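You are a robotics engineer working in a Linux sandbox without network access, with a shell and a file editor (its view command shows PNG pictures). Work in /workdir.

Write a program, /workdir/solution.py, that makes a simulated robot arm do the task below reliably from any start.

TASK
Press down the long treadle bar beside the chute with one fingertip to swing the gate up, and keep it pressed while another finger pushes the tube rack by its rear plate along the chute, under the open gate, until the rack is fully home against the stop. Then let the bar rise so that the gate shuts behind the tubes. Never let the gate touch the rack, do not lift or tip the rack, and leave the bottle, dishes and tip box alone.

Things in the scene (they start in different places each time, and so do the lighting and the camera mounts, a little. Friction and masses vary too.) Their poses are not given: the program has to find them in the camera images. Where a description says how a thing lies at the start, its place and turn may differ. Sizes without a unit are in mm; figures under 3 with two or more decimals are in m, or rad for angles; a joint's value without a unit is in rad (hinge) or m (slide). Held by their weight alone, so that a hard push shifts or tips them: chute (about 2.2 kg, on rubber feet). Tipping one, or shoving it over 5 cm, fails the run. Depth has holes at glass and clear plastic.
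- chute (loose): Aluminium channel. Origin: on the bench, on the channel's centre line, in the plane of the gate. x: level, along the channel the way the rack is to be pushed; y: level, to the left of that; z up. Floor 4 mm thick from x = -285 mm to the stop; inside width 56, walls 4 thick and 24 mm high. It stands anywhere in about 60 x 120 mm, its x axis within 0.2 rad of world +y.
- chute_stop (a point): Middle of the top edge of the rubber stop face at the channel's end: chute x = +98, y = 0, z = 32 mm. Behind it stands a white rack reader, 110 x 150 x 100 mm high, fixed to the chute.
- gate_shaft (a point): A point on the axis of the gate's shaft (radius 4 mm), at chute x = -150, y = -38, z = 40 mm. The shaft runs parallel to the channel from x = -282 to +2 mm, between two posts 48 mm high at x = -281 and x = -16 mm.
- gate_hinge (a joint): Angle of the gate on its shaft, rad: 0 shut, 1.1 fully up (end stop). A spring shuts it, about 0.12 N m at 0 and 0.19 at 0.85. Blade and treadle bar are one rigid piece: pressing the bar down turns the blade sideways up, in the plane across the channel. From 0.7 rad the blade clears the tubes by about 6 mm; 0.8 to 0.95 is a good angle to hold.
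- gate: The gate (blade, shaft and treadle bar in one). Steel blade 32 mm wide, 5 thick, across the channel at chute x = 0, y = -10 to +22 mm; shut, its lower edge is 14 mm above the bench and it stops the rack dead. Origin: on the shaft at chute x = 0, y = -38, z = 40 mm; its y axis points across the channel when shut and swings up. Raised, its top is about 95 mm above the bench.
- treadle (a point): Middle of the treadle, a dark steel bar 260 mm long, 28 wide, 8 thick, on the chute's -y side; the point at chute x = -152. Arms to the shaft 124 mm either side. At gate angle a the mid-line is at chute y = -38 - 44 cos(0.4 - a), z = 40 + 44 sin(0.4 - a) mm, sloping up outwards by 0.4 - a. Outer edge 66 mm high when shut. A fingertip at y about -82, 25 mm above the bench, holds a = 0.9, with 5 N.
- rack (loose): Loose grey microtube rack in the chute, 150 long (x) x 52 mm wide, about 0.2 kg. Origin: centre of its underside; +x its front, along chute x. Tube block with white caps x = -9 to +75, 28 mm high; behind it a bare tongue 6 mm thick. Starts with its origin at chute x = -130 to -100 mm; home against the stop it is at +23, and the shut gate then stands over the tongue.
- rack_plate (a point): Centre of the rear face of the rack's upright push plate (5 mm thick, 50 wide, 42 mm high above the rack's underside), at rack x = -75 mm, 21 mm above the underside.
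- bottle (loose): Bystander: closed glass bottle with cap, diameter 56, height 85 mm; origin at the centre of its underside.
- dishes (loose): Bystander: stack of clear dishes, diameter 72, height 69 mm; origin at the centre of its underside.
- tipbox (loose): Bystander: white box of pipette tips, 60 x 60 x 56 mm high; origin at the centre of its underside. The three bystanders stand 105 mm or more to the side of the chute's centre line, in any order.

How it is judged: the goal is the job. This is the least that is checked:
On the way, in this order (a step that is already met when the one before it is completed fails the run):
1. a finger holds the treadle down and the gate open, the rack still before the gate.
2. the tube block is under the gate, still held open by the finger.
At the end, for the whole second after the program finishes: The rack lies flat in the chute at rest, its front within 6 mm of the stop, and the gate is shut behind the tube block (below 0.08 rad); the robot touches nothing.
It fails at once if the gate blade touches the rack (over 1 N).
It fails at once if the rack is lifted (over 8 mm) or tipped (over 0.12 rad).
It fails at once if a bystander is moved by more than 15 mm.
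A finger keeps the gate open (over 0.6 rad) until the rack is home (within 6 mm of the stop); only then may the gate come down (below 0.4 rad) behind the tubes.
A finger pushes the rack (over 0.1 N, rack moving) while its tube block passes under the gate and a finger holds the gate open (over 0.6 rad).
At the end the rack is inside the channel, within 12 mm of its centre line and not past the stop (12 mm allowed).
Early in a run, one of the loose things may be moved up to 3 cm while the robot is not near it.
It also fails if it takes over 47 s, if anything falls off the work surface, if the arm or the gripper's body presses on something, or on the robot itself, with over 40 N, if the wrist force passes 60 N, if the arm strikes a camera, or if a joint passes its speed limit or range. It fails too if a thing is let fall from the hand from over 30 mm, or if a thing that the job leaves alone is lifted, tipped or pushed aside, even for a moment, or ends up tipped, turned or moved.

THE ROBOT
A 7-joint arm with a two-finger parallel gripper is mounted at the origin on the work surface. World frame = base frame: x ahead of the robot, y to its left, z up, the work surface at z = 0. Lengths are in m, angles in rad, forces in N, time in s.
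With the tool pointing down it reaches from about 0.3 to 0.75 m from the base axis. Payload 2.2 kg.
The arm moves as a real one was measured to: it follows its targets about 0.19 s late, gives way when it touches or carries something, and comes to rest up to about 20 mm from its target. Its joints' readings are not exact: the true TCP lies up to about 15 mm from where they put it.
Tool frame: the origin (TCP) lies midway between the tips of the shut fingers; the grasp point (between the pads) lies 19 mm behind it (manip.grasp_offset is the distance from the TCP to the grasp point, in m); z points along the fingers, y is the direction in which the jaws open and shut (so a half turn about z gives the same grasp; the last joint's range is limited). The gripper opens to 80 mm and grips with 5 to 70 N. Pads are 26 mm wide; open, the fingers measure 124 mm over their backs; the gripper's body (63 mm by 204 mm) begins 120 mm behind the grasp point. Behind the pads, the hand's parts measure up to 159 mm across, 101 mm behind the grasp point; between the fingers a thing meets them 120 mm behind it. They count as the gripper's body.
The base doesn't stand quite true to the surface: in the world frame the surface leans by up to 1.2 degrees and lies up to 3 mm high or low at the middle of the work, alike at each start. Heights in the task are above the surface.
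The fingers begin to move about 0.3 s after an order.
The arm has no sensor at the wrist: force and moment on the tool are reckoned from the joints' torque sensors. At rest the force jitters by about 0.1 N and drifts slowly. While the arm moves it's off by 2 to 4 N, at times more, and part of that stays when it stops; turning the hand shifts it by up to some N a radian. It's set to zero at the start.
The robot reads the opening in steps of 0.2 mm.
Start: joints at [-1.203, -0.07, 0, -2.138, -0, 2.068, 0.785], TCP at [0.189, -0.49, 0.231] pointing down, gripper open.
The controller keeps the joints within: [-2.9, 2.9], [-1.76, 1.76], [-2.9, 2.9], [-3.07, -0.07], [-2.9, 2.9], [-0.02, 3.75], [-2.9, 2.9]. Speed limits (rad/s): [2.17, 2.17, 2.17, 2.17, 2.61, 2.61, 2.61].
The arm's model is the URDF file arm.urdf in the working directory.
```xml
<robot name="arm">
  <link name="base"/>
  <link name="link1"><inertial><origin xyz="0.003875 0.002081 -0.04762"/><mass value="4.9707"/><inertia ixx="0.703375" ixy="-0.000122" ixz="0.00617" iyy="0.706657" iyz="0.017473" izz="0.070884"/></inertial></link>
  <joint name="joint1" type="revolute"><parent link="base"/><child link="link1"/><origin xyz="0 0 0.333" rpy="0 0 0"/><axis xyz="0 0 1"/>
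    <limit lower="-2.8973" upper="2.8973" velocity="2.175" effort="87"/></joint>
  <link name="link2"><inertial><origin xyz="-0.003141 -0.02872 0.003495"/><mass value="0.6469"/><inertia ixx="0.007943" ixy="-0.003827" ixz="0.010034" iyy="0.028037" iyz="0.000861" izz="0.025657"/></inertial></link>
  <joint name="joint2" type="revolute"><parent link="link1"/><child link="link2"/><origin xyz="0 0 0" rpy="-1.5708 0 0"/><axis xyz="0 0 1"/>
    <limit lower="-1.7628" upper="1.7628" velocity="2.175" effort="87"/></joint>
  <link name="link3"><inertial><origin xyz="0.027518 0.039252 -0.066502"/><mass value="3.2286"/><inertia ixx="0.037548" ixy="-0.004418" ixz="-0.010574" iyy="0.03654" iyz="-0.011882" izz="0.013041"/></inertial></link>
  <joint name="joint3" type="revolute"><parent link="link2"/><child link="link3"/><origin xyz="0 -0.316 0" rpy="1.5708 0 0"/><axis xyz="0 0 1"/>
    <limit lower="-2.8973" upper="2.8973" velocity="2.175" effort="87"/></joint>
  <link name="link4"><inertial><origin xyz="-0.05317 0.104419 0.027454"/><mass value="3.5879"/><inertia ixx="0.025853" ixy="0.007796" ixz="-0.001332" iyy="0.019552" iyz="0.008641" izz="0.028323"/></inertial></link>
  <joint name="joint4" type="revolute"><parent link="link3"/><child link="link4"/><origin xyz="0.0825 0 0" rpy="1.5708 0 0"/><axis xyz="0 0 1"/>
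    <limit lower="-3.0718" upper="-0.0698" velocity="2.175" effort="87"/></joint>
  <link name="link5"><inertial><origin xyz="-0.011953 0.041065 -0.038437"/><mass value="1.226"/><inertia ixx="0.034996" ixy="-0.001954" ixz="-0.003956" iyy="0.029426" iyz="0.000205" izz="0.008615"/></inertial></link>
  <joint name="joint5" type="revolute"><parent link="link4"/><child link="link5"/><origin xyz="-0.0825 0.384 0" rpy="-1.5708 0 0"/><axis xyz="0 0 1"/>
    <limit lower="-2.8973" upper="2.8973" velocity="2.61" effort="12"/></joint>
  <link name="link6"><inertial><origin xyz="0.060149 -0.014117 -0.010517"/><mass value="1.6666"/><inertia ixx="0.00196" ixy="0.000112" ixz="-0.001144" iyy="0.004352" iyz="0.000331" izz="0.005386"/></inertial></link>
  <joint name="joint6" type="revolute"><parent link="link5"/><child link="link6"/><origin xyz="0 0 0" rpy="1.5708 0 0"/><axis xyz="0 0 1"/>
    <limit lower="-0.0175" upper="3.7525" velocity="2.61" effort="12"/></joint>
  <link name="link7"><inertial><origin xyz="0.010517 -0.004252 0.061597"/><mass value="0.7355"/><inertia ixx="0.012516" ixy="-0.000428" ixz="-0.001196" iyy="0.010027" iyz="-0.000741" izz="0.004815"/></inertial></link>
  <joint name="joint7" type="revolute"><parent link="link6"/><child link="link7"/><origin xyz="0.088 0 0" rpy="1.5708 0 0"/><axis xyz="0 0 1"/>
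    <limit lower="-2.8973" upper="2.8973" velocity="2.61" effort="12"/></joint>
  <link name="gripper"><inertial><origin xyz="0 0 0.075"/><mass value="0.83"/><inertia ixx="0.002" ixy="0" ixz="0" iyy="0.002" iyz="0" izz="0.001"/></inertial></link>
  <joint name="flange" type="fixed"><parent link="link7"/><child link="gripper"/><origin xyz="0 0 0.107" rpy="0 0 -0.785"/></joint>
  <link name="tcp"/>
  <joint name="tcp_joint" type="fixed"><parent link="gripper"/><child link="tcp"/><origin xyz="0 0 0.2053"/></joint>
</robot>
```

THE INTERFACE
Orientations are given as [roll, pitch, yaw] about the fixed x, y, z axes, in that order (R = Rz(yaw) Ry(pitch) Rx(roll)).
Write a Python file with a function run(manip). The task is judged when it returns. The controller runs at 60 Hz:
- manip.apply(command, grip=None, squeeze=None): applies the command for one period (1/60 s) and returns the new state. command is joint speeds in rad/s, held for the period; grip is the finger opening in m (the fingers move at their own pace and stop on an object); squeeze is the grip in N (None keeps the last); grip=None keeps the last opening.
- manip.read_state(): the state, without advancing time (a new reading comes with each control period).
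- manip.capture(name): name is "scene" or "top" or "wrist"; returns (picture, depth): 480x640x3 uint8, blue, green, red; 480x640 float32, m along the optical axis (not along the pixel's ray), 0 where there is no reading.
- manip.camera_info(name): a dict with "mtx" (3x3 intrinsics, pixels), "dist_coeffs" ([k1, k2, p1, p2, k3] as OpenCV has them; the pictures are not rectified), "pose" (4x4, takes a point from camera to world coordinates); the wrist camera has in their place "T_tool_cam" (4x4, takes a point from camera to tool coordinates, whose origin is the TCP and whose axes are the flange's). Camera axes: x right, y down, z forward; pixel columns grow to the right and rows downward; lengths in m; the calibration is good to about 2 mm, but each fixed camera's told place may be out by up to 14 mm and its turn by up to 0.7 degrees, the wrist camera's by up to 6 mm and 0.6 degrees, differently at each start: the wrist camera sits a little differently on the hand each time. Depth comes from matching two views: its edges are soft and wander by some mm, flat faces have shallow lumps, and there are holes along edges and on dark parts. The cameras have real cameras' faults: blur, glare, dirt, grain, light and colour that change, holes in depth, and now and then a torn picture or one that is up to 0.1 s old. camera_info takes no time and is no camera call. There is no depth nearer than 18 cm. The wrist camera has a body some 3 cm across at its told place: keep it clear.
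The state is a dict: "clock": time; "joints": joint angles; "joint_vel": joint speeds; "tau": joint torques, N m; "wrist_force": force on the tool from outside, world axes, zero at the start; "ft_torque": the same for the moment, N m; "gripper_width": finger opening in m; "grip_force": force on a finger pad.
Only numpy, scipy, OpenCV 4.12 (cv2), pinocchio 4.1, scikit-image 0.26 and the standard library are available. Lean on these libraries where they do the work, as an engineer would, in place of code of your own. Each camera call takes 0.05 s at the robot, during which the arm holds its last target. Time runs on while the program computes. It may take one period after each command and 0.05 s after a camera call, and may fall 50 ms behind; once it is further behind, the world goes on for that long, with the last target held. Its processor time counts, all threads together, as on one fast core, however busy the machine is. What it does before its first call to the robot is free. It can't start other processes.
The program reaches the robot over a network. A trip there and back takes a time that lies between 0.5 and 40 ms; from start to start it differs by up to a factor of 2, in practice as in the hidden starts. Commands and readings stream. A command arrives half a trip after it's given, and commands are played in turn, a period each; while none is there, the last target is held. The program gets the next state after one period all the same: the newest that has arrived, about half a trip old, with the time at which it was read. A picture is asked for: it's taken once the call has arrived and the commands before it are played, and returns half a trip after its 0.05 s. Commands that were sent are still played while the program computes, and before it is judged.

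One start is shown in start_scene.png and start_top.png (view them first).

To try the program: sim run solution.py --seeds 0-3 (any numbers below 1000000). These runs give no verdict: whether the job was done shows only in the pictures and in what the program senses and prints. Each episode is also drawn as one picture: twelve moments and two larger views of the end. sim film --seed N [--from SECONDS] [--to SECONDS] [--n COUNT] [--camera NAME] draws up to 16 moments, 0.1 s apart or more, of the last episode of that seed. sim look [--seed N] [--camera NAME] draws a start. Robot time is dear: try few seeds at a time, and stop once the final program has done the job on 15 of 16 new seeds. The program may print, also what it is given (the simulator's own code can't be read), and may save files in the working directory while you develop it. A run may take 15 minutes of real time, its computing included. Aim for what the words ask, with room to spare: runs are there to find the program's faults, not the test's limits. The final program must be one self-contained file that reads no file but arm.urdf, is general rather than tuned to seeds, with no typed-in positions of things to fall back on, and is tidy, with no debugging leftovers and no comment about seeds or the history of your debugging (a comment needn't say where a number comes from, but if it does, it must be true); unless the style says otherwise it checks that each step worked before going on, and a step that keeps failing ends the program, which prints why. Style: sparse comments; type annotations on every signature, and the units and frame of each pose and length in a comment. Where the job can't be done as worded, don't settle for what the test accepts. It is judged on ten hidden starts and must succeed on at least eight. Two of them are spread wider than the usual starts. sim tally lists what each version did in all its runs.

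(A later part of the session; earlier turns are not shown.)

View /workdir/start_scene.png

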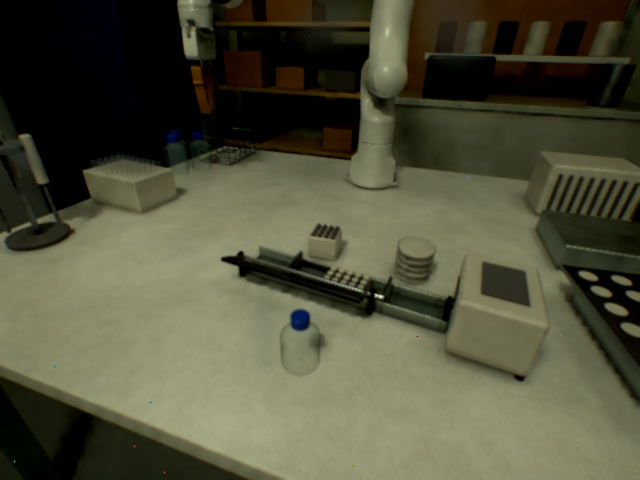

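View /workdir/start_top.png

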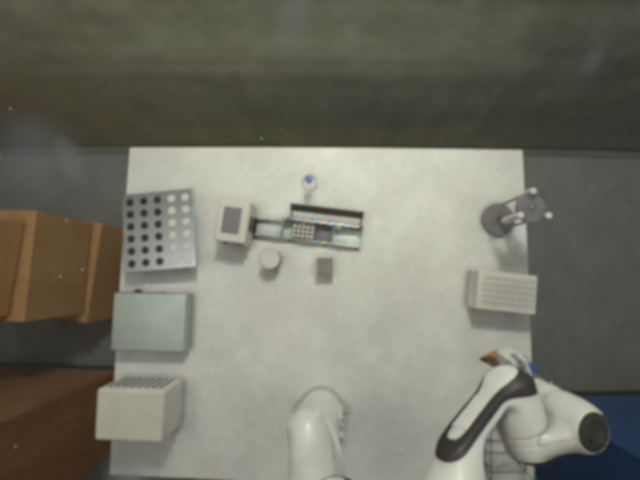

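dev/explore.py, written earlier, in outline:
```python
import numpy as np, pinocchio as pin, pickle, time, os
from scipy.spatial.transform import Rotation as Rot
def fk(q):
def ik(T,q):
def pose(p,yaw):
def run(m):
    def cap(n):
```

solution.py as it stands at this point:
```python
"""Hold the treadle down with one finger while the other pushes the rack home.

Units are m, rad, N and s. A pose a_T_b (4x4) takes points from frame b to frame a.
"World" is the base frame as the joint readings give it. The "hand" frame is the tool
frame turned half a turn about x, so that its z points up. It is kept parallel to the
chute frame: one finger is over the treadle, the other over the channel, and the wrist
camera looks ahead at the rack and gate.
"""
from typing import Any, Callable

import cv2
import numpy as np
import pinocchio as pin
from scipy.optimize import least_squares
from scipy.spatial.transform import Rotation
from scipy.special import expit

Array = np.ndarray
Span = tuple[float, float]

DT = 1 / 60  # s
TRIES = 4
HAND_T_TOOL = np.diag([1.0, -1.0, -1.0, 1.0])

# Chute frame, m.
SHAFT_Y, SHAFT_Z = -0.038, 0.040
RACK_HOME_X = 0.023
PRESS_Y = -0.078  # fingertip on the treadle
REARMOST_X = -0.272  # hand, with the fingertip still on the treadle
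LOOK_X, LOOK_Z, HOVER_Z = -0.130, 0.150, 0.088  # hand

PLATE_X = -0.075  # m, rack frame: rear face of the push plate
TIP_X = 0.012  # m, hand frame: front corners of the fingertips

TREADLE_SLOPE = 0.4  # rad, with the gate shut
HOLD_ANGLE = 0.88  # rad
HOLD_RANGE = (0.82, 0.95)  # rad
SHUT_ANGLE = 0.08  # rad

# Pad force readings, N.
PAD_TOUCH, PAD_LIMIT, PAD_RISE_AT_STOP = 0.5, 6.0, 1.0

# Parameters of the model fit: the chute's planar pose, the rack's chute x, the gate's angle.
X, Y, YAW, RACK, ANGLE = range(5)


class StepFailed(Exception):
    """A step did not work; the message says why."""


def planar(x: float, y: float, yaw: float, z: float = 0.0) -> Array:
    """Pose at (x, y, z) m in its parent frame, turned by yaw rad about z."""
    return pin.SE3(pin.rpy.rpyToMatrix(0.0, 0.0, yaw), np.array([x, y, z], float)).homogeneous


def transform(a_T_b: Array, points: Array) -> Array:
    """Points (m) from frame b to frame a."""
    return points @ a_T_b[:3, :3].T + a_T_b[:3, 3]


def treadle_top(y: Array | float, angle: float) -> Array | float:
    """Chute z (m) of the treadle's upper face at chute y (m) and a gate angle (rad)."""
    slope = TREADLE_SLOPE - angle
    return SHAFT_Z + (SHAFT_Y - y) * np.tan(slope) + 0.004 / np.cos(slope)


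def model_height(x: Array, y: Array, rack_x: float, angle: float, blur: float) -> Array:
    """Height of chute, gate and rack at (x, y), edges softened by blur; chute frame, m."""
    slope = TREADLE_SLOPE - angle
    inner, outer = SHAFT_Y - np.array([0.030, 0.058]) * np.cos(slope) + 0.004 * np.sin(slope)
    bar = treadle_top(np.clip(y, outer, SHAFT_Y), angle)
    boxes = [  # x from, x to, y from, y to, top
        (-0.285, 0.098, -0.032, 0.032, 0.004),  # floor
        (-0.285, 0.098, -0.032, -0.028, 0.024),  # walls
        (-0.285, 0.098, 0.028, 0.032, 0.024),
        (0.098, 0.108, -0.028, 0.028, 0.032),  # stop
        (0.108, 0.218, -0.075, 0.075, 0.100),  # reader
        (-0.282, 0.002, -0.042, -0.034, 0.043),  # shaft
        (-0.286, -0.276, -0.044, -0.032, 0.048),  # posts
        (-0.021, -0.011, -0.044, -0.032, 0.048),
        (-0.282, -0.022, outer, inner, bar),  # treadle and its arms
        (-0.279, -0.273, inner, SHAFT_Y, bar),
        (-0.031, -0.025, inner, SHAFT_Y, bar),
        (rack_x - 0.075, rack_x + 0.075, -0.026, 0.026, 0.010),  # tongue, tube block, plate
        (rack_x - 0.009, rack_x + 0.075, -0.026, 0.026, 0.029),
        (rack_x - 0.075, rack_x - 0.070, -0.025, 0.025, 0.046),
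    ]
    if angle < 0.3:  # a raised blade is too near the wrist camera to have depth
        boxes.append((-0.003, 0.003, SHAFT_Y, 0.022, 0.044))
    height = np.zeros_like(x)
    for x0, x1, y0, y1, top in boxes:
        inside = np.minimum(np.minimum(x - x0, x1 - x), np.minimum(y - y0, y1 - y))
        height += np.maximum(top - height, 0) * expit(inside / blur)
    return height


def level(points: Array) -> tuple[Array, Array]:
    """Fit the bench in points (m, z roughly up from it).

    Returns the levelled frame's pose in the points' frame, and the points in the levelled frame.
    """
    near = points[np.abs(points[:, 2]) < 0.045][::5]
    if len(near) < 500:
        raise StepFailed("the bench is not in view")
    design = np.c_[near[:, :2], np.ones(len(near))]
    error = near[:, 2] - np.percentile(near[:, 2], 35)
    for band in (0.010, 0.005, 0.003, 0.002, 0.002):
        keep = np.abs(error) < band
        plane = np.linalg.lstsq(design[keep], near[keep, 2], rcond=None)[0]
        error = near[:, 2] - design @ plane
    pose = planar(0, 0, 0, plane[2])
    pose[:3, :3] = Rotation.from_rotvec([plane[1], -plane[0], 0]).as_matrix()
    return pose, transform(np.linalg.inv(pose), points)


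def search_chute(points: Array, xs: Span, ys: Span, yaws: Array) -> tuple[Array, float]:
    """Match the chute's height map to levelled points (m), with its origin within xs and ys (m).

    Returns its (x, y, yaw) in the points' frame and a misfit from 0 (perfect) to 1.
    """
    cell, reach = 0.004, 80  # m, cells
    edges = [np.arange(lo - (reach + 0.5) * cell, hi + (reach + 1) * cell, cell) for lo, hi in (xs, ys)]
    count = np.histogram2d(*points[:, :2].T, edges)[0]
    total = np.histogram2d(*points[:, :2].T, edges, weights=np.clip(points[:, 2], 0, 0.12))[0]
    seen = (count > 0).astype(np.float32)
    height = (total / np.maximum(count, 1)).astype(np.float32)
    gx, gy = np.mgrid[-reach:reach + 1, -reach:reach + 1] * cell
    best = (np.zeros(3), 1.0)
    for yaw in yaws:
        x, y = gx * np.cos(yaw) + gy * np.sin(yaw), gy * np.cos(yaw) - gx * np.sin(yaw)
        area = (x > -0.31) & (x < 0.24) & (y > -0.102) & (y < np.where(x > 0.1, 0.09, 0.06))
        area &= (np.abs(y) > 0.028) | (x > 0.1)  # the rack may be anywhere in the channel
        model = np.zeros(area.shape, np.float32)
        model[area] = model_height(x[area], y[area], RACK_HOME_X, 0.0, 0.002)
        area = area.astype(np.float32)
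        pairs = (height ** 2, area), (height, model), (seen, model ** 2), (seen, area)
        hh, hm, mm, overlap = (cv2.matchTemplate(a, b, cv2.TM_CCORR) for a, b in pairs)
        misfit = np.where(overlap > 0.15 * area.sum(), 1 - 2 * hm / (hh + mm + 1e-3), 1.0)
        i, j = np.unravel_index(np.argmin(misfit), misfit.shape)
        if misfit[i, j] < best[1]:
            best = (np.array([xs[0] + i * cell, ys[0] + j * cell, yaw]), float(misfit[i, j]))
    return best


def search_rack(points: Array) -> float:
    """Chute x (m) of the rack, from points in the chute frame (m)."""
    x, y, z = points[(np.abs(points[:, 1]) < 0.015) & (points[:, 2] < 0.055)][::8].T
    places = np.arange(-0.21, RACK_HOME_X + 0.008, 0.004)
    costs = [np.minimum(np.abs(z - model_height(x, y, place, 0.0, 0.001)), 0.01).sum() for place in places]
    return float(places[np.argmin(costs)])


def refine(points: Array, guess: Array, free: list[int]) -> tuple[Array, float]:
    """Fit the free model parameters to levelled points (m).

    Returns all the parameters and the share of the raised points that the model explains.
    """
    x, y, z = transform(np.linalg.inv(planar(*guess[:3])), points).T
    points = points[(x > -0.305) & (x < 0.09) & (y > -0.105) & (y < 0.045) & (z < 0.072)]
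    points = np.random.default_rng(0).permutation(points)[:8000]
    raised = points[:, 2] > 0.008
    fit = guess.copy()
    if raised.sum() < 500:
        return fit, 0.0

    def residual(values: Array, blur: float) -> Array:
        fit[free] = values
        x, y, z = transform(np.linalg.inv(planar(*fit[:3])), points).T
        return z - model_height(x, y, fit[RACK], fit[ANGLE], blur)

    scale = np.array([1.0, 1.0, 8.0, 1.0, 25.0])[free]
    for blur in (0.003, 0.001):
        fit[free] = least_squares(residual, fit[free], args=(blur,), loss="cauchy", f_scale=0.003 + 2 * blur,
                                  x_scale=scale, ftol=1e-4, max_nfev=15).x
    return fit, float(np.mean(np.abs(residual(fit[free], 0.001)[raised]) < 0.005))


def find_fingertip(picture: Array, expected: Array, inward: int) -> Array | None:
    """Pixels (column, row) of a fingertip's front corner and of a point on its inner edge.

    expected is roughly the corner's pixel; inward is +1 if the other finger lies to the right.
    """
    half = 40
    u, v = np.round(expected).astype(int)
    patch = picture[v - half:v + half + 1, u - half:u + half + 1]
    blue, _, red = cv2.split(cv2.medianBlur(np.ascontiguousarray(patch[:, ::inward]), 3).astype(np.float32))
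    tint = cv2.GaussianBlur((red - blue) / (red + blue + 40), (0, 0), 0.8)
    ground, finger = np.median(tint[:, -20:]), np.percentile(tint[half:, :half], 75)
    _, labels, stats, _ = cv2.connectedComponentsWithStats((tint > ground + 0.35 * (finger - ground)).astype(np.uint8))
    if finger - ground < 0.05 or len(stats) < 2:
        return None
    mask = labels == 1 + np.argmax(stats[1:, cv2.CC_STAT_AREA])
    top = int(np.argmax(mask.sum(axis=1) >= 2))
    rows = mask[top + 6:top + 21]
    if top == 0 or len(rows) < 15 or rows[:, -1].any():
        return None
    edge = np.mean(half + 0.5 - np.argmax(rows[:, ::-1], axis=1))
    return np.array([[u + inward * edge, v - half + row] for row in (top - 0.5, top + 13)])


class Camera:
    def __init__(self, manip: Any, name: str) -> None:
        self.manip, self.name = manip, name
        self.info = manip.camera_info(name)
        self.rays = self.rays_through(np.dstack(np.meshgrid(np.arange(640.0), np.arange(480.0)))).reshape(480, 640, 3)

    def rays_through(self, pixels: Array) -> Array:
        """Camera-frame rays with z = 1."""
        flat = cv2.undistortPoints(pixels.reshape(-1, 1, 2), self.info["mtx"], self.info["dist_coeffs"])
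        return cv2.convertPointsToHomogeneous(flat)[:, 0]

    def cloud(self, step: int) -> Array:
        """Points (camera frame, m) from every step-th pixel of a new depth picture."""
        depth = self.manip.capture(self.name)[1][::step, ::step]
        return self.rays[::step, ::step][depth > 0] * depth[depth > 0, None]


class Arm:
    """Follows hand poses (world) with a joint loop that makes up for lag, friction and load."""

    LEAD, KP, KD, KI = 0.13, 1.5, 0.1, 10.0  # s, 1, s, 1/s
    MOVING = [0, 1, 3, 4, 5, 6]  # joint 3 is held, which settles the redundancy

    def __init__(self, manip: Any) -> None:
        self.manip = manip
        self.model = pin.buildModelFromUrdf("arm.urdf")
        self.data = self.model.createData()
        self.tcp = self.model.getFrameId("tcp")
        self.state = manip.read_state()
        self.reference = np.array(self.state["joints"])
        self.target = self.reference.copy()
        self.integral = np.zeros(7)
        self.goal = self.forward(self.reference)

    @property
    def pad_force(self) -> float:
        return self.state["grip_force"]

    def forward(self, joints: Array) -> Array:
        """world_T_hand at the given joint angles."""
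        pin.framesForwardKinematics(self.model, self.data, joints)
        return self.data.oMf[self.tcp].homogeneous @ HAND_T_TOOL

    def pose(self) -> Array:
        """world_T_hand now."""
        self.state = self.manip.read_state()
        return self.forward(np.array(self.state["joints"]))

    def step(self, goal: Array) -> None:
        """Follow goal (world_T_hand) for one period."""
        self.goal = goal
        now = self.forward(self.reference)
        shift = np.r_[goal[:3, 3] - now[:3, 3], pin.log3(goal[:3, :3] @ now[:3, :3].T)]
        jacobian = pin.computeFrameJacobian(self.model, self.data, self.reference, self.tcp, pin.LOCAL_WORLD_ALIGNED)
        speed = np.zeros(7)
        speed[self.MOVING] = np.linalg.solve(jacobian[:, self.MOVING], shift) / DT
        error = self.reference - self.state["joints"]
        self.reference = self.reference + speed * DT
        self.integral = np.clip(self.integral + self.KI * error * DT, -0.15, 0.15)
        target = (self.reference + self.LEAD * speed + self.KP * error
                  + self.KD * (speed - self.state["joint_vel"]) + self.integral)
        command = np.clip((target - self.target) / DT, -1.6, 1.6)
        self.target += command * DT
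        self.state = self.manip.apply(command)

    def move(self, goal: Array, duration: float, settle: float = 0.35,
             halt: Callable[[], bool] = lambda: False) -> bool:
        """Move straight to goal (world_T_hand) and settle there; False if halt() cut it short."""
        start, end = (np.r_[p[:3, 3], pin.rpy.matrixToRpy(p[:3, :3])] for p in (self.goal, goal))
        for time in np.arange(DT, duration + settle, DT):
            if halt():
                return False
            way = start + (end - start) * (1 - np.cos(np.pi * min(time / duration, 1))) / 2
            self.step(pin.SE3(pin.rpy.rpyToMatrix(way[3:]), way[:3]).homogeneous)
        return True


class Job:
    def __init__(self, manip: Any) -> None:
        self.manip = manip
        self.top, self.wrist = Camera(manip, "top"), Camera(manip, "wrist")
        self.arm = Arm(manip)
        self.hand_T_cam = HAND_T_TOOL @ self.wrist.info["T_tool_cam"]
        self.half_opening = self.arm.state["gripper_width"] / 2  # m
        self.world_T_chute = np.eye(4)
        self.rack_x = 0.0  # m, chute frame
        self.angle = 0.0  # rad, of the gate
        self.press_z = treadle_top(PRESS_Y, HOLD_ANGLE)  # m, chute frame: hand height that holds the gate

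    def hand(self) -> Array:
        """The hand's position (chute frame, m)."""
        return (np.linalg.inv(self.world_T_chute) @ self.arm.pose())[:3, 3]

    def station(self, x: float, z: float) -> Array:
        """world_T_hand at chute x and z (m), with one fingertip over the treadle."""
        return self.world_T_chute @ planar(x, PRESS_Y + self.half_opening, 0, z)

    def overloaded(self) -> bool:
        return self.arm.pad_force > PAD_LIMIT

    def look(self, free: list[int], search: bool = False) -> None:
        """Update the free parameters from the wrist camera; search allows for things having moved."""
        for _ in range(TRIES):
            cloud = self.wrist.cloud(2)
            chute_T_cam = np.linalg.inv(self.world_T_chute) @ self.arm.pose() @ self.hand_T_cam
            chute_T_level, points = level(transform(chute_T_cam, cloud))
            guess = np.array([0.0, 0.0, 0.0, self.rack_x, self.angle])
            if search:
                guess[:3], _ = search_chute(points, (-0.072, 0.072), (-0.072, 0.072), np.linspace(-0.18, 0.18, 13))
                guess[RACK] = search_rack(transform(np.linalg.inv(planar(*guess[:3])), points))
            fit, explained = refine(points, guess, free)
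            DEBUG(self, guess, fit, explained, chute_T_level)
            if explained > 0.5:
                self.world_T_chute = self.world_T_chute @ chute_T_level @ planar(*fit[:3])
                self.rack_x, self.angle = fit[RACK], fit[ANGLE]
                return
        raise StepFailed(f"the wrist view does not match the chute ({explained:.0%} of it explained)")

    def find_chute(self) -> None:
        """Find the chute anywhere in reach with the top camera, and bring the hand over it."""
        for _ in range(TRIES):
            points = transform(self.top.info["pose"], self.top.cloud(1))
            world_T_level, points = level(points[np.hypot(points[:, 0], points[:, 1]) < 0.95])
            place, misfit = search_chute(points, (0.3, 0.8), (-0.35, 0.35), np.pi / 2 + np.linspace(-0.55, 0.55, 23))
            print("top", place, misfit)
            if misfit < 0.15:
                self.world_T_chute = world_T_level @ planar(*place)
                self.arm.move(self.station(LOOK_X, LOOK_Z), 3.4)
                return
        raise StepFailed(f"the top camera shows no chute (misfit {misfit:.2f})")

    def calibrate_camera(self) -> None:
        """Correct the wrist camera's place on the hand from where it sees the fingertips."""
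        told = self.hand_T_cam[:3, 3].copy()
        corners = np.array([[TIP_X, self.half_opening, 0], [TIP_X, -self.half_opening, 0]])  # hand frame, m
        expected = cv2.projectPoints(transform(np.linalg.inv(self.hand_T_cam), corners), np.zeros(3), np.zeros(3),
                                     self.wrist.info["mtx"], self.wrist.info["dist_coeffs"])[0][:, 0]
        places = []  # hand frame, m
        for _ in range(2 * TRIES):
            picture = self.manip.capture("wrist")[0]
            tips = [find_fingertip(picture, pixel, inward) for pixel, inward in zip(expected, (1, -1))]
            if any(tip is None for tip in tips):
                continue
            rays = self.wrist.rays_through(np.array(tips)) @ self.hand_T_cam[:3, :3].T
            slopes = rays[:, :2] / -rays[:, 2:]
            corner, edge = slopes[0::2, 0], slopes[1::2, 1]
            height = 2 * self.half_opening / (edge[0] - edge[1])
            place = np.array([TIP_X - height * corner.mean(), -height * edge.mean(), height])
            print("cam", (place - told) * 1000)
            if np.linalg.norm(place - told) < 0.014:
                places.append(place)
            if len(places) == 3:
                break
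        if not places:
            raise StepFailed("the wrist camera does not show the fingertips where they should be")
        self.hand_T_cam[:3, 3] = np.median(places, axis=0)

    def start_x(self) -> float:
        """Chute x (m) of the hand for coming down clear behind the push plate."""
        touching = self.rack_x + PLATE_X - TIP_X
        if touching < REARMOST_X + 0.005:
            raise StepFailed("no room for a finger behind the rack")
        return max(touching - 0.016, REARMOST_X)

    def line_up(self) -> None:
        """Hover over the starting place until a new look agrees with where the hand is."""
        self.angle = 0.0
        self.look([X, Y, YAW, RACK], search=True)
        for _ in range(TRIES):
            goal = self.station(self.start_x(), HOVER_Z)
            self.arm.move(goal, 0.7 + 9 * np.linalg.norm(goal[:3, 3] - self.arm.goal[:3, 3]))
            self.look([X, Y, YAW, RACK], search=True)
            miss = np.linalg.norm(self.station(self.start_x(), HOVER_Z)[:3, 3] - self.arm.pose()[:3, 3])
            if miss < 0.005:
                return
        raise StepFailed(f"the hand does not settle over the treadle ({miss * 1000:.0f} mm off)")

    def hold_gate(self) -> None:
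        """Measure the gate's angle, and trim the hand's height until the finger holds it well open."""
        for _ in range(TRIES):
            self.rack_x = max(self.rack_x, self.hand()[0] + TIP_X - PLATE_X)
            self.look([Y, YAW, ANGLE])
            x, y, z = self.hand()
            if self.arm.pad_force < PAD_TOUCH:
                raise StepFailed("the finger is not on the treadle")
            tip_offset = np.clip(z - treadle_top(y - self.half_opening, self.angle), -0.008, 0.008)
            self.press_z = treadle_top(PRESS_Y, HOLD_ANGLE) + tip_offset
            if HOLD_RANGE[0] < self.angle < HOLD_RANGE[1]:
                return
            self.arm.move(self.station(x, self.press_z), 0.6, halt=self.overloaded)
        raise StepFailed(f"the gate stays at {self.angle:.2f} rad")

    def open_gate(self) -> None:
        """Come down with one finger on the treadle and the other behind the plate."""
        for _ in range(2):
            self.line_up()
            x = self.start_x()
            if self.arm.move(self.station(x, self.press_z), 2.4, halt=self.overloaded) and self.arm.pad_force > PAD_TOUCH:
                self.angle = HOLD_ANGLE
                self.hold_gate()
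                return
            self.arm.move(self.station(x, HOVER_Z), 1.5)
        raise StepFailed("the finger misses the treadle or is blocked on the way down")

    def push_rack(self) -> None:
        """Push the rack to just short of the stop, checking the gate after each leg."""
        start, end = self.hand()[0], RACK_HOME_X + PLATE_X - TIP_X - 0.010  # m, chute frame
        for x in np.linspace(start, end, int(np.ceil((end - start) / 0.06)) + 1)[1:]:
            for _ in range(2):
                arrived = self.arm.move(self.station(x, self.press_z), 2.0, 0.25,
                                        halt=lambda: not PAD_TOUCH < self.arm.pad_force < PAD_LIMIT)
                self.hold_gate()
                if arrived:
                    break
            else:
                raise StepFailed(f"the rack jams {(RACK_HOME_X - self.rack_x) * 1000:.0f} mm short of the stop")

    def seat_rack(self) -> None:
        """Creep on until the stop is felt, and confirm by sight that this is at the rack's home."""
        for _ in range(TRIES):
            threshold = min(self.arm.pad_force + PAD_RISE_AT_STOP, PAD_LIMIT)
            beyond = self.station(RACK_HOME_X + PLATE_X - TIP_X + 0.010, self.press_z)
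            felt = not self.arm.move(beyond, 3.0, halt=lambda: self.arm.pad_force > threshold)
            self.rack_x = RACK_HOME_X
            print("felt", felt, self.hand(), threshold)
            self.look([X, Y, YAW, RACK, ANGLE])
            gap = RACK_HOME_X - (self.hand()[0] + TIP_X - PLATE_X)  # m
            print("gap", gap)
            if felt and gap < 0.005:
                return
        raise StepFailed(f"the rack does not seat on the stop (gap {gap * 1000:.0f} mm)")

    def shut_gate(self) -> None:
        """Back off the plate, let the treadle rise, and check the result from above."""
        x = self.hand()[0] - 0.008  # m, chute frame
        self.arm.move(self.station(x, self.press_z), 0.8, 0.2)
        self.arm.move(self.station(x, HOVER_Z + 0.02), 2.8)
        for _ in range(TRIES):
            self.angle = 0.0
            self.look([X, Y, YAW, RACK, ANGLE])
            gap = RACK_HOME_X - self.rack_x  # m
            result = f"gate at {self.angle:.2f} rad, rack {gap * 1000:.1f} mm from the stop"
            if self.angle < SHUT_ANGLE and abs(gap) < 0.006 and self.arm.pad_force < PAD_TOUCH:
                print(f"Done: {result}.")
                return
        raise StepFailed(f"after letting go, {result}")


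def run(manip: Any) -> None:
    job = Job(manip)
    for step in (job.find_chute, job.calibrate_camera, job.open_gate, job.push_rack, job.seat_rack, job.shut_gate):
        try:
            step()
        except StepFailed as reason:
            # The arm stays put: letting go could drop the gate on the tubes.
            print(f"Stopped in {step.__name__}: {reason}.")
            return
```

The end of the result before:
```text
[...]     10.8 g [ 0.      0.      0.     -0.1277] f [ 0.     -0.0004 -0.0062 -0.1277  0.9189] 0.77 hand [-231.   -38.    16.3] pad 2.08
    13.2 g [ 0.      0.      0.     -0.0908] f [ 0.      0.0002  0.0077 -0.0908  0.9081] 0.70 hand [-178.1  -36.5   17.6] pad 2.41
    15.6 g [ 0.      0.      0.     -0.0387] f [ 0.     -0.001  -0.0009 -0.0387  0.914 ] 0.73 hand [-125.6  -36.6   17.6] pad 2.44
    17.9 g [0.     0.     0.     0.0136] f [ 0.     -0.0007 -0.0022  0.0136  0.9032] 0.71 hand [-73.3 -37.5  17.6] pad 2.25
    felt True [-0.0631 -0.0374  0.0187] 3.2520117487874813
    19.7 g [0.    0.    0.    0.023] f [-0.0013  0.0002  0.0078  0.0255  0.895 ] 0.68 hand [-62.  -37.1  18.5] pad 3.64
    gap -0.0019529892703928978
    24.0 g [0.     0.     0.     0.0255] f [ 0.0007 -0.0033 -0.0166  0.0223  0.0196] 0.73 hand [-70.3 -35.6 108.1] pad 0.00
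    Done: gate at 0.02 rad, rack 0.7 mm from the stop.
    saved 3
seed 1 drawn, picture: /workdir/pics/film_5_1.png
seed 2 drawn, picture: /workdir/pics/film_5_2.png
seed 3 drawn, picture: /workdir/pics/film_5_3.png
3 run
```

```bash
cd /workdir; cat > dev/an4.py <<'EOF'
import sys,pickle,time,glob; sys.path.insert(0,'.'); sys.path.insert(0,'dev')
from solution import *
from explore import fk
np.set_printoptions(precision=4,suppress=True,linewidth=200)
tiles=[];zoom=[]
for f in sys.argv[1:]:
    o=pickle.load(open(glob.glob(f'dev/data/r{f}_*')[0],'rb'))
    class M:
        def camera_info(s,n): return o[n+'_info']
        def capture(s,n): return o['caps'][s.i][1:3]
    m=M(); wr=Camera(m,'wrist'); print(f,wr.info['T_tool_cam'][:3,3])
    ts=np.array([c[3]['clock'] for c in o['caps']])
    for t,C,g,fit,hc in o['note']['looks']:
        m.i=i=np.where(ts<=t+1e-6)[0][-1]; Hh=np.linalg.inv(C)@fk(o['caps'][i][3]['joints'])@HAND_T_TOOL; cl=wr.cloud(1); L=transform(Hh@hc,cl)
        k=(L[:,1]<-.069)&(L[:,1]>-.084)&(L[:,0]>-.27)&(L[:,0]<-.035)&(abs(L[:,2]-treadle_top(L[:,1],fit[4]))<.005)
        A=np.c_[-L[k,1]-.078,L[k,0]-L[k,0].mean(),np.ones(k.sum())]; c=np.linalg.lstsq(A,L[k,2],rcond=None)[0]
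        print(f'{t:.1f} fit {fit[4]:.3f} slope-angle {0.4-np.arctan(c[0]):.3f} dzdx {c[1]:.3f} z78 {c[2]*1000:.1f} hand',Hh[:3,3]*1000,k.sum(),pin.rpy.matrixToRpy(Hh[:3,:3]))
        if t<5:
            Ph=transform(hc,cl); 
            for sg in (1,-1):
                q=Ph[(cl[:,2]<.2)&(abs(Ph[:,1]-sg*.0403)<.001)&(abs(Ph[:,0])<.008)]
                print('  tip pts',len(q),np.percentile(q[:,2],[2,10,50,90])*1000 if len(q) else '')
            zoom.append(o['caps'][i][1][235:335,150:410])
        if 19<t<21: tiles.append(o['caps'][i][1])
cv2.imwrite('pics/t.png',np.vstack([np.hstack(tiles),np.hstack([cv2.resize(z,(640,246),interpolation=cv2.INTER_CUBIC) for z in zoom])]))
EOF
python3 dev/an4.py 2 4 3
```

View /workdir/pics/t.png

```text
2 [ 0.0653  0.0168 -0.184 ]
4.5 fit 0.000 slope-angle -0.005 dzdx -0.001 z78 61.7 hand [-105.0284  -36.814   134.9939] 6057 [-0.0023 -0.03    0.0255]
  tip pts 274 [ 3.8481  7.6146 13.0984 18.0462]
  tip pts 65 [-1.5004 -0.3212 11.9002 16.2135]
7.0 fit 0.000 slope-angle -0.006 dzdx 0.001 z78 61.9 hand [-224.9005  -39.8416   89.3293] 9540 [-0.0029 -0.0009  0.009 ]
9.9 fit 0.741 slope-angle 0.713 dzdx -0.002 z78 29.0 hand [-224.7944  -39.0157   23.4757] 5057 [-0.0001  0.0015 -0.0204]
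10.9 fit 0.918 slope-angle 0.946 dzdx -0.005 z78 21.0 hand [-224.9206  -37.4075   15.9583] 4450 [0.0034 0.0028 0.0115]
13.3 fit 0.899 slope-angle 0.939 dzdx 0.002 z78 22.0 hand [-174.7477  -36.8193   17.4182] 6284 [ 0.0006  0.0013 -0.0039]
15.7 fit 0.910 slope-angle 0.949 dzdx 0.003 z78 21.6 hand [-124.1098  -36.6483   17.2065] 6757 [ 0.0012  0.0006 -0.001 ]
18.0 fit 0.916 slope-angle 0.943 dzdx 0.005 z78 21.5 hand [-73.7217 -36.5     17.3067] 5610 [ 0.0013  0.0006 -0.0012]
19.8 fit 0.905 slope-angle 0.925 dzdx 0.008 z78 22.1 hand [-61.2203 -36.8513  17.7522] 5009 [ 0.0011  0.0003 -0.0024]
24.1 fit 0.011 slope-angle -0.003 dzdx 0.000 z78 61.7 hand [-70.3246 -35.8674 108.6884] 5336 [ 0.     -0.0014  0.0151]
4 [ 0.0653  0.0168 -0.1841]
4.5 fit 0.000 slope-angle -0.003 dzdx -0.001 z78 61.5 hand [-116.9126  -52.28    156.866 ] 5827 [ 0.0062 -0.0219  0.0272]
  tip pts 172 [ 1.0058  3.9618 13.5336 18.0145]
  tip pts 104 [ 2.3766  7.4104 13.7707 18.1071]
6.9 fit 0.000 slope-angle -0.002 dzdx 0.000 z78 61.6 hand [-217.2059  -37.9182   89.6461] 9986 [-0.0029 -0.      0.0026]
9.8 fit 0.772 slope-angle 0.782 dzdx -0.001 z78 27.8 hand [-216.3001  -39.3656   23.9466] 5906 [ 0.0002  0.0013 -0.0113]
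10.8 fit 0.900 slope-angle 0.926 dzdx 0.001 z78 22.1 hand [-216.6349  -37.7281   18.6773] 5497 [0.001  0.0024 0.    ]
13.2 fit 0.902 slope-angle 0.939 dzdx 0.002 z78 22.0 hand [-168.74    -37.1941   19.0218] 7494 [0.0008 0.0001 0.0036]
15.5 fit 0.902 slope-angle 0.938 dzdx 0.004 z78 22.1 hand [-120.8546  -37.3769   19.0981] 7799 [ 0.0013 -0.0006 -0.0043]
17.9 fit 0.912 slope-angle 0.936 dzdx 0.003 z78 21.9 hand [-73.0909 -36.23    19.528 ] 6083 [-0.0001  0.0005  0.003 ]
19.8 fit 0.890 slope-angle 0.914 dzdx 0.004 z78 22.8 hand [-60.915  -37.7592  19.5377] 5673 [0.0008 0.0007 0.0031]
24.1 fit 0.009 slope-angle -0.000 dzdx 0.001 z78 61.5 hand [-69.7922 -34.7338 108.3365] 6029 [ 0.0014 -0.0015  0.008 ]
3 [ 0.0653  0.0169 -0.184 ]
4.5 fit 0.000 slope-angle -0.002 dzdx -0.000 z78 61.7 hand [-133.5882  -43.8095  148.6478] 5729 [ 0.0035 -0.0111  0.0259]
  tip pts 220 [ 3.2981  6.7931 12.0806 15.767 ]
  tip pts 74 [-3.3664 -0.216  11.5337 15.7633]
6.9 fit 0.000 slope-angle -0.001 dzdx 0.002 z78 61.7 hand [-231.5646  -38.6798   89.4213] 8521 [-0.0032  0.0008  0.0071]
9.8 fit 0.740 slope-angle 0.724 dzdx -0.007 z78 29.0 hand [-231.0252  -38.8899   23.6953] 4069 [-0.0001  0.0017 -0.013 ]
10.8 fit 0.919 slope-angle 0.946 dzdx -0.009 z78 21.1 hand [-230.9189  -37.7561   16.1242] 3495 [0.0022 0.0022 0.0074]
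13.2 fit 0.908 slope-angle 0.947 dzdx 0.003 z78 21.6 hand [-178.0483  -36.4973   17.5814] 5603 [ 0.0009  0.0003 -0.0077]
15.6 fit 0.914 slope-angle 0.954 dzdx 0.003 z78 21.6 hand [-125.635   -36.6303   17.5606] 6123 [ 0.0012 -0.0002  0.0008]
17.9 fit 0.903 slope-angle 0.935 dzdx 0.004 z78 22.2 hand [-73.3318 -37.4798  17.588 ] 5582 [0.0011 0.0003 0.0021]
19.7 fit 0.895 slope-angle 0.919 dzdx 0.008 z78 22.7 hand [-62.0604 -37.1114  18.4777] 4799 [ 0.0005  0.0009 -0.0063]
24.0 fit 0.020 slope-angle -0.002 dzdx 0.001 z78 61.5 hand [-70.3455 -35.595  108.1282] 5288 [ 0.0009 -0.0021  0.0167]
```

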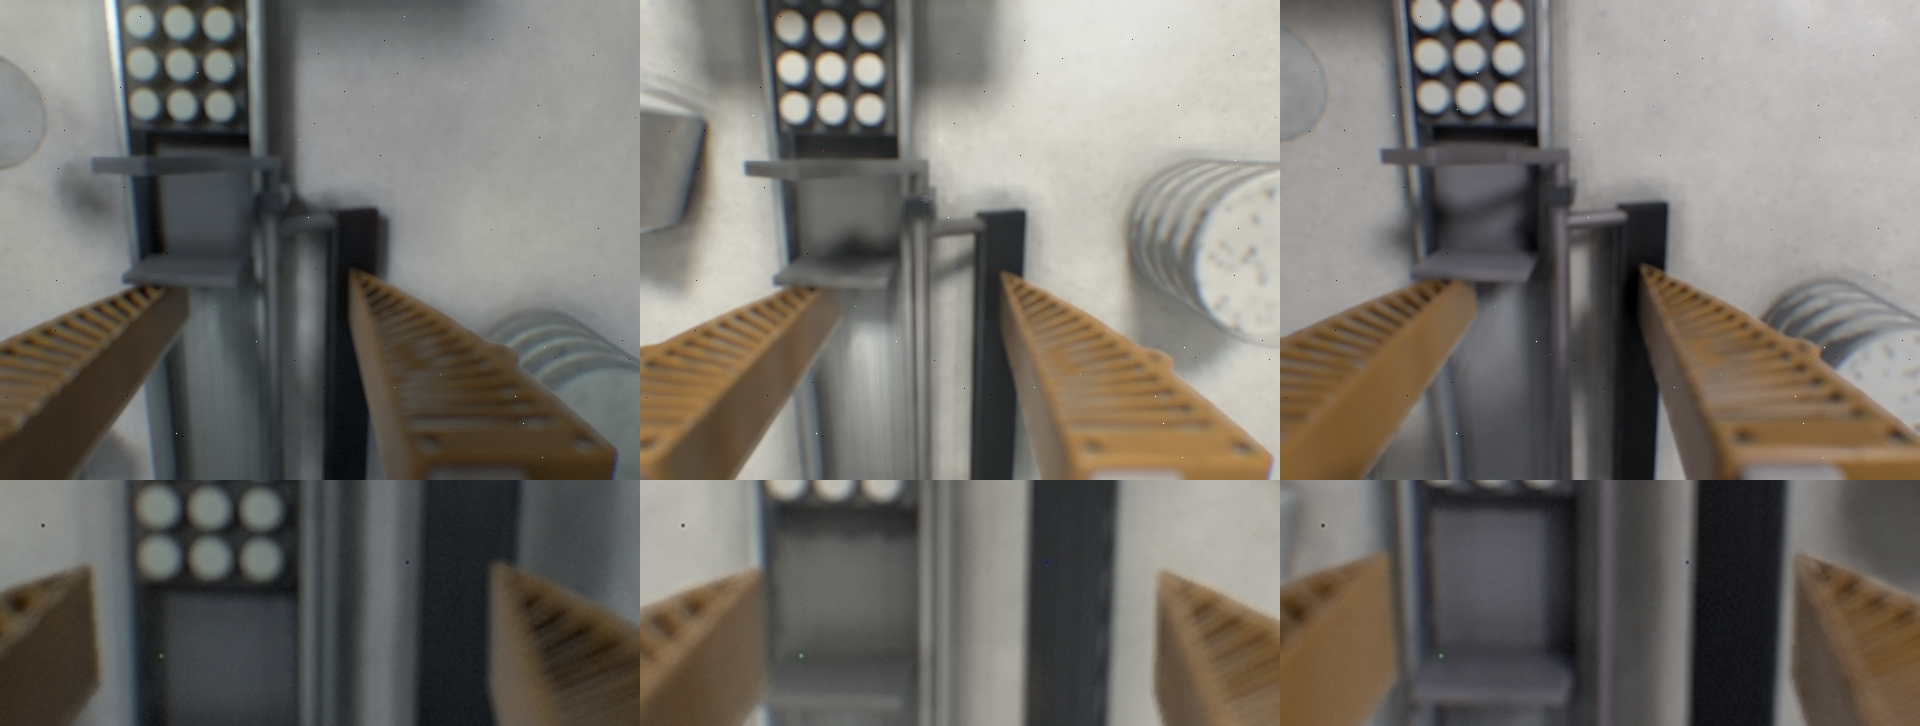

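```bash
cd /workdir; python3 - <<'EOF'
s=open('solution.py').read()
def rep(a,b):
    global s
    assert s.count(a)==1,a
    s=s.replace(a,b)
rep('''def planar(x''','''def retry(attempt: Callable[[], None], tries: int = TRIES) -> None:
    """Call attempt until it works; its last failure is passed on."""
    for _ in range(tries - 1):
        with suppress(StepFailed):
            return attempt()
    attempt()


def planar(x''')
rep("from typing import","from contextlib import suppress\nfrom typing import")
rep("    half = 40\n","    half, bleed = 40, 1.5  # pixels; blur spreads the finger's colour beyond its edge\n")
rep('''    edge = np.mean(half + 0.5 - np.argmax(rows[:, ::-1], axis=1))
    return np.array([[u + inward * edge, v - half + row] for row in (top - 0.5, top + 13)])''',
'''    edge = np.mean(half + 0.5 - np.argmax(rows[:, ::-1], axis=1)) - bleed
    return np.array([[u + inward * edge, v - half + row] for row in (top - 0.5 + bleed, top + 13)])''')
rep('''    _, labels, stats, _ = cv2.connectedComponentsWithStats((tint > ground + 0.35 * (finger - ground)).astype(np.uint8))
''','''    orange = tint > ground + 0.35 * (finger - ground)
    _, labels, stats, _ = cv2.connectedComponentsWithStats(orange.astype(np.uint8))
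''')
a=s.index("    def look(self"); b=s.index("    def calibrate_camera")
s=s[:a]+'''    def look(self, free: list[int], search: bool = False) -> None:
        """Update the free parameters from the wrist camera; search allows for things having moved."""
        def attempt() -> None:
            cloud = self.wrist.cloud(2)
            chute_T_cam = np.linalg.inv(self.world_T_chute) @ self.arm.pose() @ self.hand_T_cam
            chute_T_level, points = level(transform(chute_T_cam, cloud))
            guess = np.array([0.0, 0.0, 0.0, self.rack_x, self.angle])
            if search:
                guess[:3], _ = search_chute(points, (-0.072, 0.072), (-0.072, 0.072), np.linspace(-0.18, 0.18, 13))
                guess[RACK] = search_rack(transform(np.linalg.inv(planar(*guess[:3])), points))
            fit, explained = refine(points, guess, free)
            if explained < 0.5:
                raise StepFailed(f"the wrist view does not match the chute ({explained:.0%} of it explained)")
            self.world_T_chute = self.world_T_chute @ chute_T_level @ planar(*fit[:3])
            self.rack_x, self.angle = fit[RACK], fit[ANGLE]

        retry(attempt)

    def find_chute(self) -> None:
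        """Find the chute anywhere in reach with the top camera, and bring the hand over it."""
        points = transform(self.top.info["pose"], self.top.cloud(1))  # world, m
        world_T_level, points = level(points[np.hypot(points[:, 0], points[:, 1]) < 0.95])
        place, misfit = search_chute(points, (0.3, 0.8), (-0.35, 0.35), np.pi / 2 + np.linspace(-0.55, 0.55, 23))
        if misfit > 0.15:
            raise StepFailed(f"the top camera shows no chute (misfit {misfit:.2f})")
        self.world_T_chute = world_T_level @ planar(*place)
        self.arm.move(self.station(LOOK_X, LOOK_Z), 3.4)

'''+s[b:]
a=s.index("    def calibrate_camera"); b=s.index("    def start_x")
s=s[:a]+'''    def calibrate_camera(self) -> None:
        """Correct the wrist camera's place on the hand from where it sees the fingertips."""
        corners = np.array([[TIP_X, self.half_opening, 0], [TIP_X, -self.half_opening, 0]])  # hand frame, m
        expected = cv2.projectPoints(transform(np.linalg.inv(self.hand_T_cam), corners), np.zeros(3), np.zeros(3),
                                     self.wrist.info["mtx"], self.wrist.info["dist_coeffs"])[0][:, 0]
        picture = np.median([self.manip.capture("wrist")[0] for _ in range(3)], axis=0).astype(np.uint8)
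        tips = [find_fingertip(picture, pixel, inward) for pixel, inward in zip(expected, (1, -1))]
        rays = self.wrist.rays_through(np.array(tips)) @ self.hand_T_cam[:3, :3].T
        slopes = rays[:, :2] / -rays[:, 2:]
        corner, edge = slopes[0::2, 0], slopes[1::2, 1]
        height = 2 * self.half_opening / (edge[0] - edge[1])
        place = np.array([TIP_X - height * corner.mean(), -height * edge.mean(), height])  # hand frame, m
        if np.linalg.norm(place - self.hand_T_cam[:3, 3]) > 0.015:
            raise StepFailed("the wrist camera does not show the fingertips where they should be")
        self.hand_T_cam[:3, 3] = place

'''+s[b:]
rep("inward: int) -> Array | None:","inward: int) -> Array:")
rep('''len(stats) < 2:
        return None''','''len(stats) < 2:
        raise StepFailed("the wrist camera shows no fingertip")''')
rep('''rows[:, -1].any():
        return None''','''rows[:, -1].any():
        raise StepFailed("the fingertip's outline is unclear")''')
a=s.index("    def open_gate"); b=s.index("    def push_rack")
s=s[:a]+'''    def open_gate(self) -> None:
        """Come down with one finger on the treadle and the other behind the plate."""
        self.line_up()
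        x = self.start_x()
        arrived = self.arm.move(self.station(x, self.press_z), 2.4, halt=self.overloaded)
        try:
            if not arrived:
                raise StepFailed("a finger is blocked on the way down")
            self.angle = HOLD_ANGLE
            self.hold_gate()
        except StepFailed:
            self.arm.move(self.station(x, HOVER_Z), 1.5)
            raise

'''+s[b:]
a=s.index("    def seat_rack")
s=s[:a]+'''    def seat_rack(self) -> None:
        """Creep on until the stop is felt, and confirm by sight that this is the rack's home."""
        threshold = min(self.arm.pad_force + PAD_RISE_AT_STOP, PAD_LIMIT)
        beyond = self.station(HAND_HOME_X + 0.010, self.press_z)
        felt = not self.arm.move(beyond, 3.0, halt=lambda: self.arm.pad_force > threshold)
        self.rack_x = RACK_HOME_X
        self.look([X, Y, YAW, RACK, ANGLE])
        gap = HAND_HOME_X - self.hand()[0]  # m, chute frame
        if not felt:
            raise StepFailed("the finger does not feel the stop")
        if gap > 0.003:
            raise StepFailed(f"the rack sticks {gap * 1000:.0f} mm short of the stop")

    def shut_gate(self) -> None:
        """Back off the plate and let the treadle rise."""
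        x = self.hand()[0] - 0.008  # m, chute frame
        self.arm.move(self.station(x, self.press_z), 0.8, 0.2)
        self.arm.move(self.station(x, CLEAR_Z), 2.8)
        if self.arm.pad_force > PAD_TOUCH:
            raise StepFailed("a finger still touches something")

    def check_result(self) -> None:
        self.angle = 0.0
        self.look([X, Y, YAW, RACK, ANGLE], search=True)
        gap = RACK_HOME_X - self.rack_x  # m, chute frame
        result = f"gate at {self.angle:.2f} rad, rack {gap * 1000:.1f} mm from the stop"
        if self.angle > SHUT_ANGLE or abs(gap) > 0.006:
            raise StepFailed(result)
        print(f"Done: {result}.")


def run(manip: Any) -> None:
    job = Job(manip)
    steps = [(job.find_chute, TRIES), (job.calibrate_camera, TRIES), (job.open_gate, 2), (job.push_rack, 3),
             (job.seat_rack, 3), (job.shut_gate, 1), (job.check_result, TRIES)]
    for step, tries in steps:
        try:
            retry(step, tries)
        except StepFailed as reason:
            # The arm stays put: letting go could drop the gate on the tubes.
            print(f"Stopped in {step.__name__}: {reason}.")
            return
'''
a=s.index("    def push_rack"); b=s.index("    def seat_rack")
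s=s[:a]+'''    def push_rack(self) -> None:
        """Push the rack to just short of the stop, checking the gate after each leg."""
        start, end = self.hand()[0], HAND_HOME_X - 0.010  # m, chute frame
        for x in np.linspace(start, end, int(np.ceil((end - start) / 0.06)) + 1)[1:]:
            arrived = self.arm.move(self.station(x, self.press_z), 2.0, 0.25,
                                    halt=lambda: not PAD_TOUCH < self.arm.pad_force < PAD_LIMIT)
            self.hold_gate()
            if not arrived:
                raise StepFailed(f"the push is cut short {(RACK_HOME_X - self.rack_x) * 1000:.0f} mm from the stop")

'''+s[b:]
rep("LOOK_X, LOOK_Z, HOVER_Z = -0.130, 0.150, 0.088  # hand","LOOK_X, LOOK_Z, HOVER_Z, CLEAR_Z = -0.130, 0.150, 0.088, 0.110  # hand")
rep("front corners of the fingertips\n","front corners of the fingertips\nHAND_HOME_X = RACK_HOME_X + PLATE_X - TIP_X  # m, chute frame\n")
rep('''            if HOLD_RANGE[0] < self.angle < HOLD_RANGE[1]:
''','''            if HOLD_RANGE[0] < self.angle < HOLD_RANGE[1]:
                print(f"Gate held at {self.angle:.2f} rad, rack at chute x = {self.rack_x * 1000:.0f} mm.")
''')
open('solution.py','w').write(s)
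EOF
cat > dev/stress.py <<'EOF'
import sys,pickle,time,glob; sys.path.insert(0,'.'); sys.path.insert(0,'dev')
import solution as S
from solution import *
np.set_printoptions(precision=1,suppress=True,linewidth=200)
rng=np.random.default_rng(0)
for f in sys.argv[1:]:
    o=pickle.load(open(glob.glob(f'dev/data/r{f}_*')[0],'rb'))
    class M:
        i=0
        def camera_info(s,n): return o[n+'_info']
        def capture(s,n): return o['caps'][s.i][1:3]
        def read_state(s): return o['caps'][s.i][3]
    m=M(); j=Job(m); told=j.hand_T_cam.copy()
    for i in (1,2,3,len(o['caps'])-1):
        m.i=i; j.hand_T_cam=told.copy(); j.calibrate_camera(); print(f,'cam',(j.hand_T_cam-told)[:3,3]*1000)
    ts=np.array([c[3]['clock'] for c in o['caps']])
    L=o['note']['looks']
    for t,C,g,fit,hc in (L[0],L[1],L[-1]):
        m.i=np.where(ts<=t+1e-6)[0][-1]; E=[]
        for k in range(12):
            j.world_T_chute=C@planar(*rng.uniform(-1,1,3)*[.06,.06,.15],rng.uniform(-.025,.025)); j.angle=0; j.rack_x=0
            j.look([X,Y,YAW,RACK],search=True); D=np.linalg.inv(C)@j.world_T_chute
            E.append(np.r_[D[:3,3],np.arctan2(D[1,0],D[0,0]),j.rack_x-fit[3]]*1000)
        print(round(t,1),np.min(E,0),np.max(E,0))
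EOF
python3 dev/stress.py 2 3 4
```

```text
2 cam [ 3.4 -4.8  0.6]
2 cam [ 3.4 -4.7  0.5]
2 cam [ 3.4 -4.7  0.5]
2 cam [ 3.6 -4.8  0.5]
4.5 [-0.1  0.2 -3.5 -0.6 -0.2] [ 0.2  0.5 -3.5  1.1  0.1]
7.0 [-22.3   0.4  -3.5  -0.2   0. ] [-0.1  0.7 -3.5  2.4 22.3]
24.1 [-0.3  0.2 -3.5 -1.7 -0.1] [-0.1  0.4 -3.5  0.6  0.3]
3 cam [ 0.9 -0.1 -1.8]
3 cam [ 1.  -0.  -1.4]
3 cam [ 1.  -0.1 -1.5]
3 cam [-1.   0.4 -4.8]
4.5 [-2.2  0.8 -6.7  0.4 -0.7] [-1.3  1.  -6.7  1.9  0.4]
6.9 [-18.2   0.5  -6.7  -1.   -1.2] [-1.1  0.9 -6.7  0.6 16.1]
24.0 [-2.2  0.6 -6.7 -0.3 -0.3] [-2.   0.8 -6.7  1.2  0.2]
4 cam [ 4.4  0.2 -0.4]
4 cam [ 4.4  0.2 -0.4]
4 cam [ 4.4  0.2 -0.4]
4 cam [ 4.5  0.8 -0.2]
4.5 [-1.   0.8 -3.2 -1.2 -0.2] [-0.   1.  -3.2 -0.2  0.7]
6.9 [-18.7   0.7  -3.2  -2.1  -0.3] [ 0.1  1.1 -3.2  0.5 18.7]
24.1 [-0.5  0.9 -3.2 -0.4 -0.2] [ 0.   1.1 -3.2  1.6  0.4]
```

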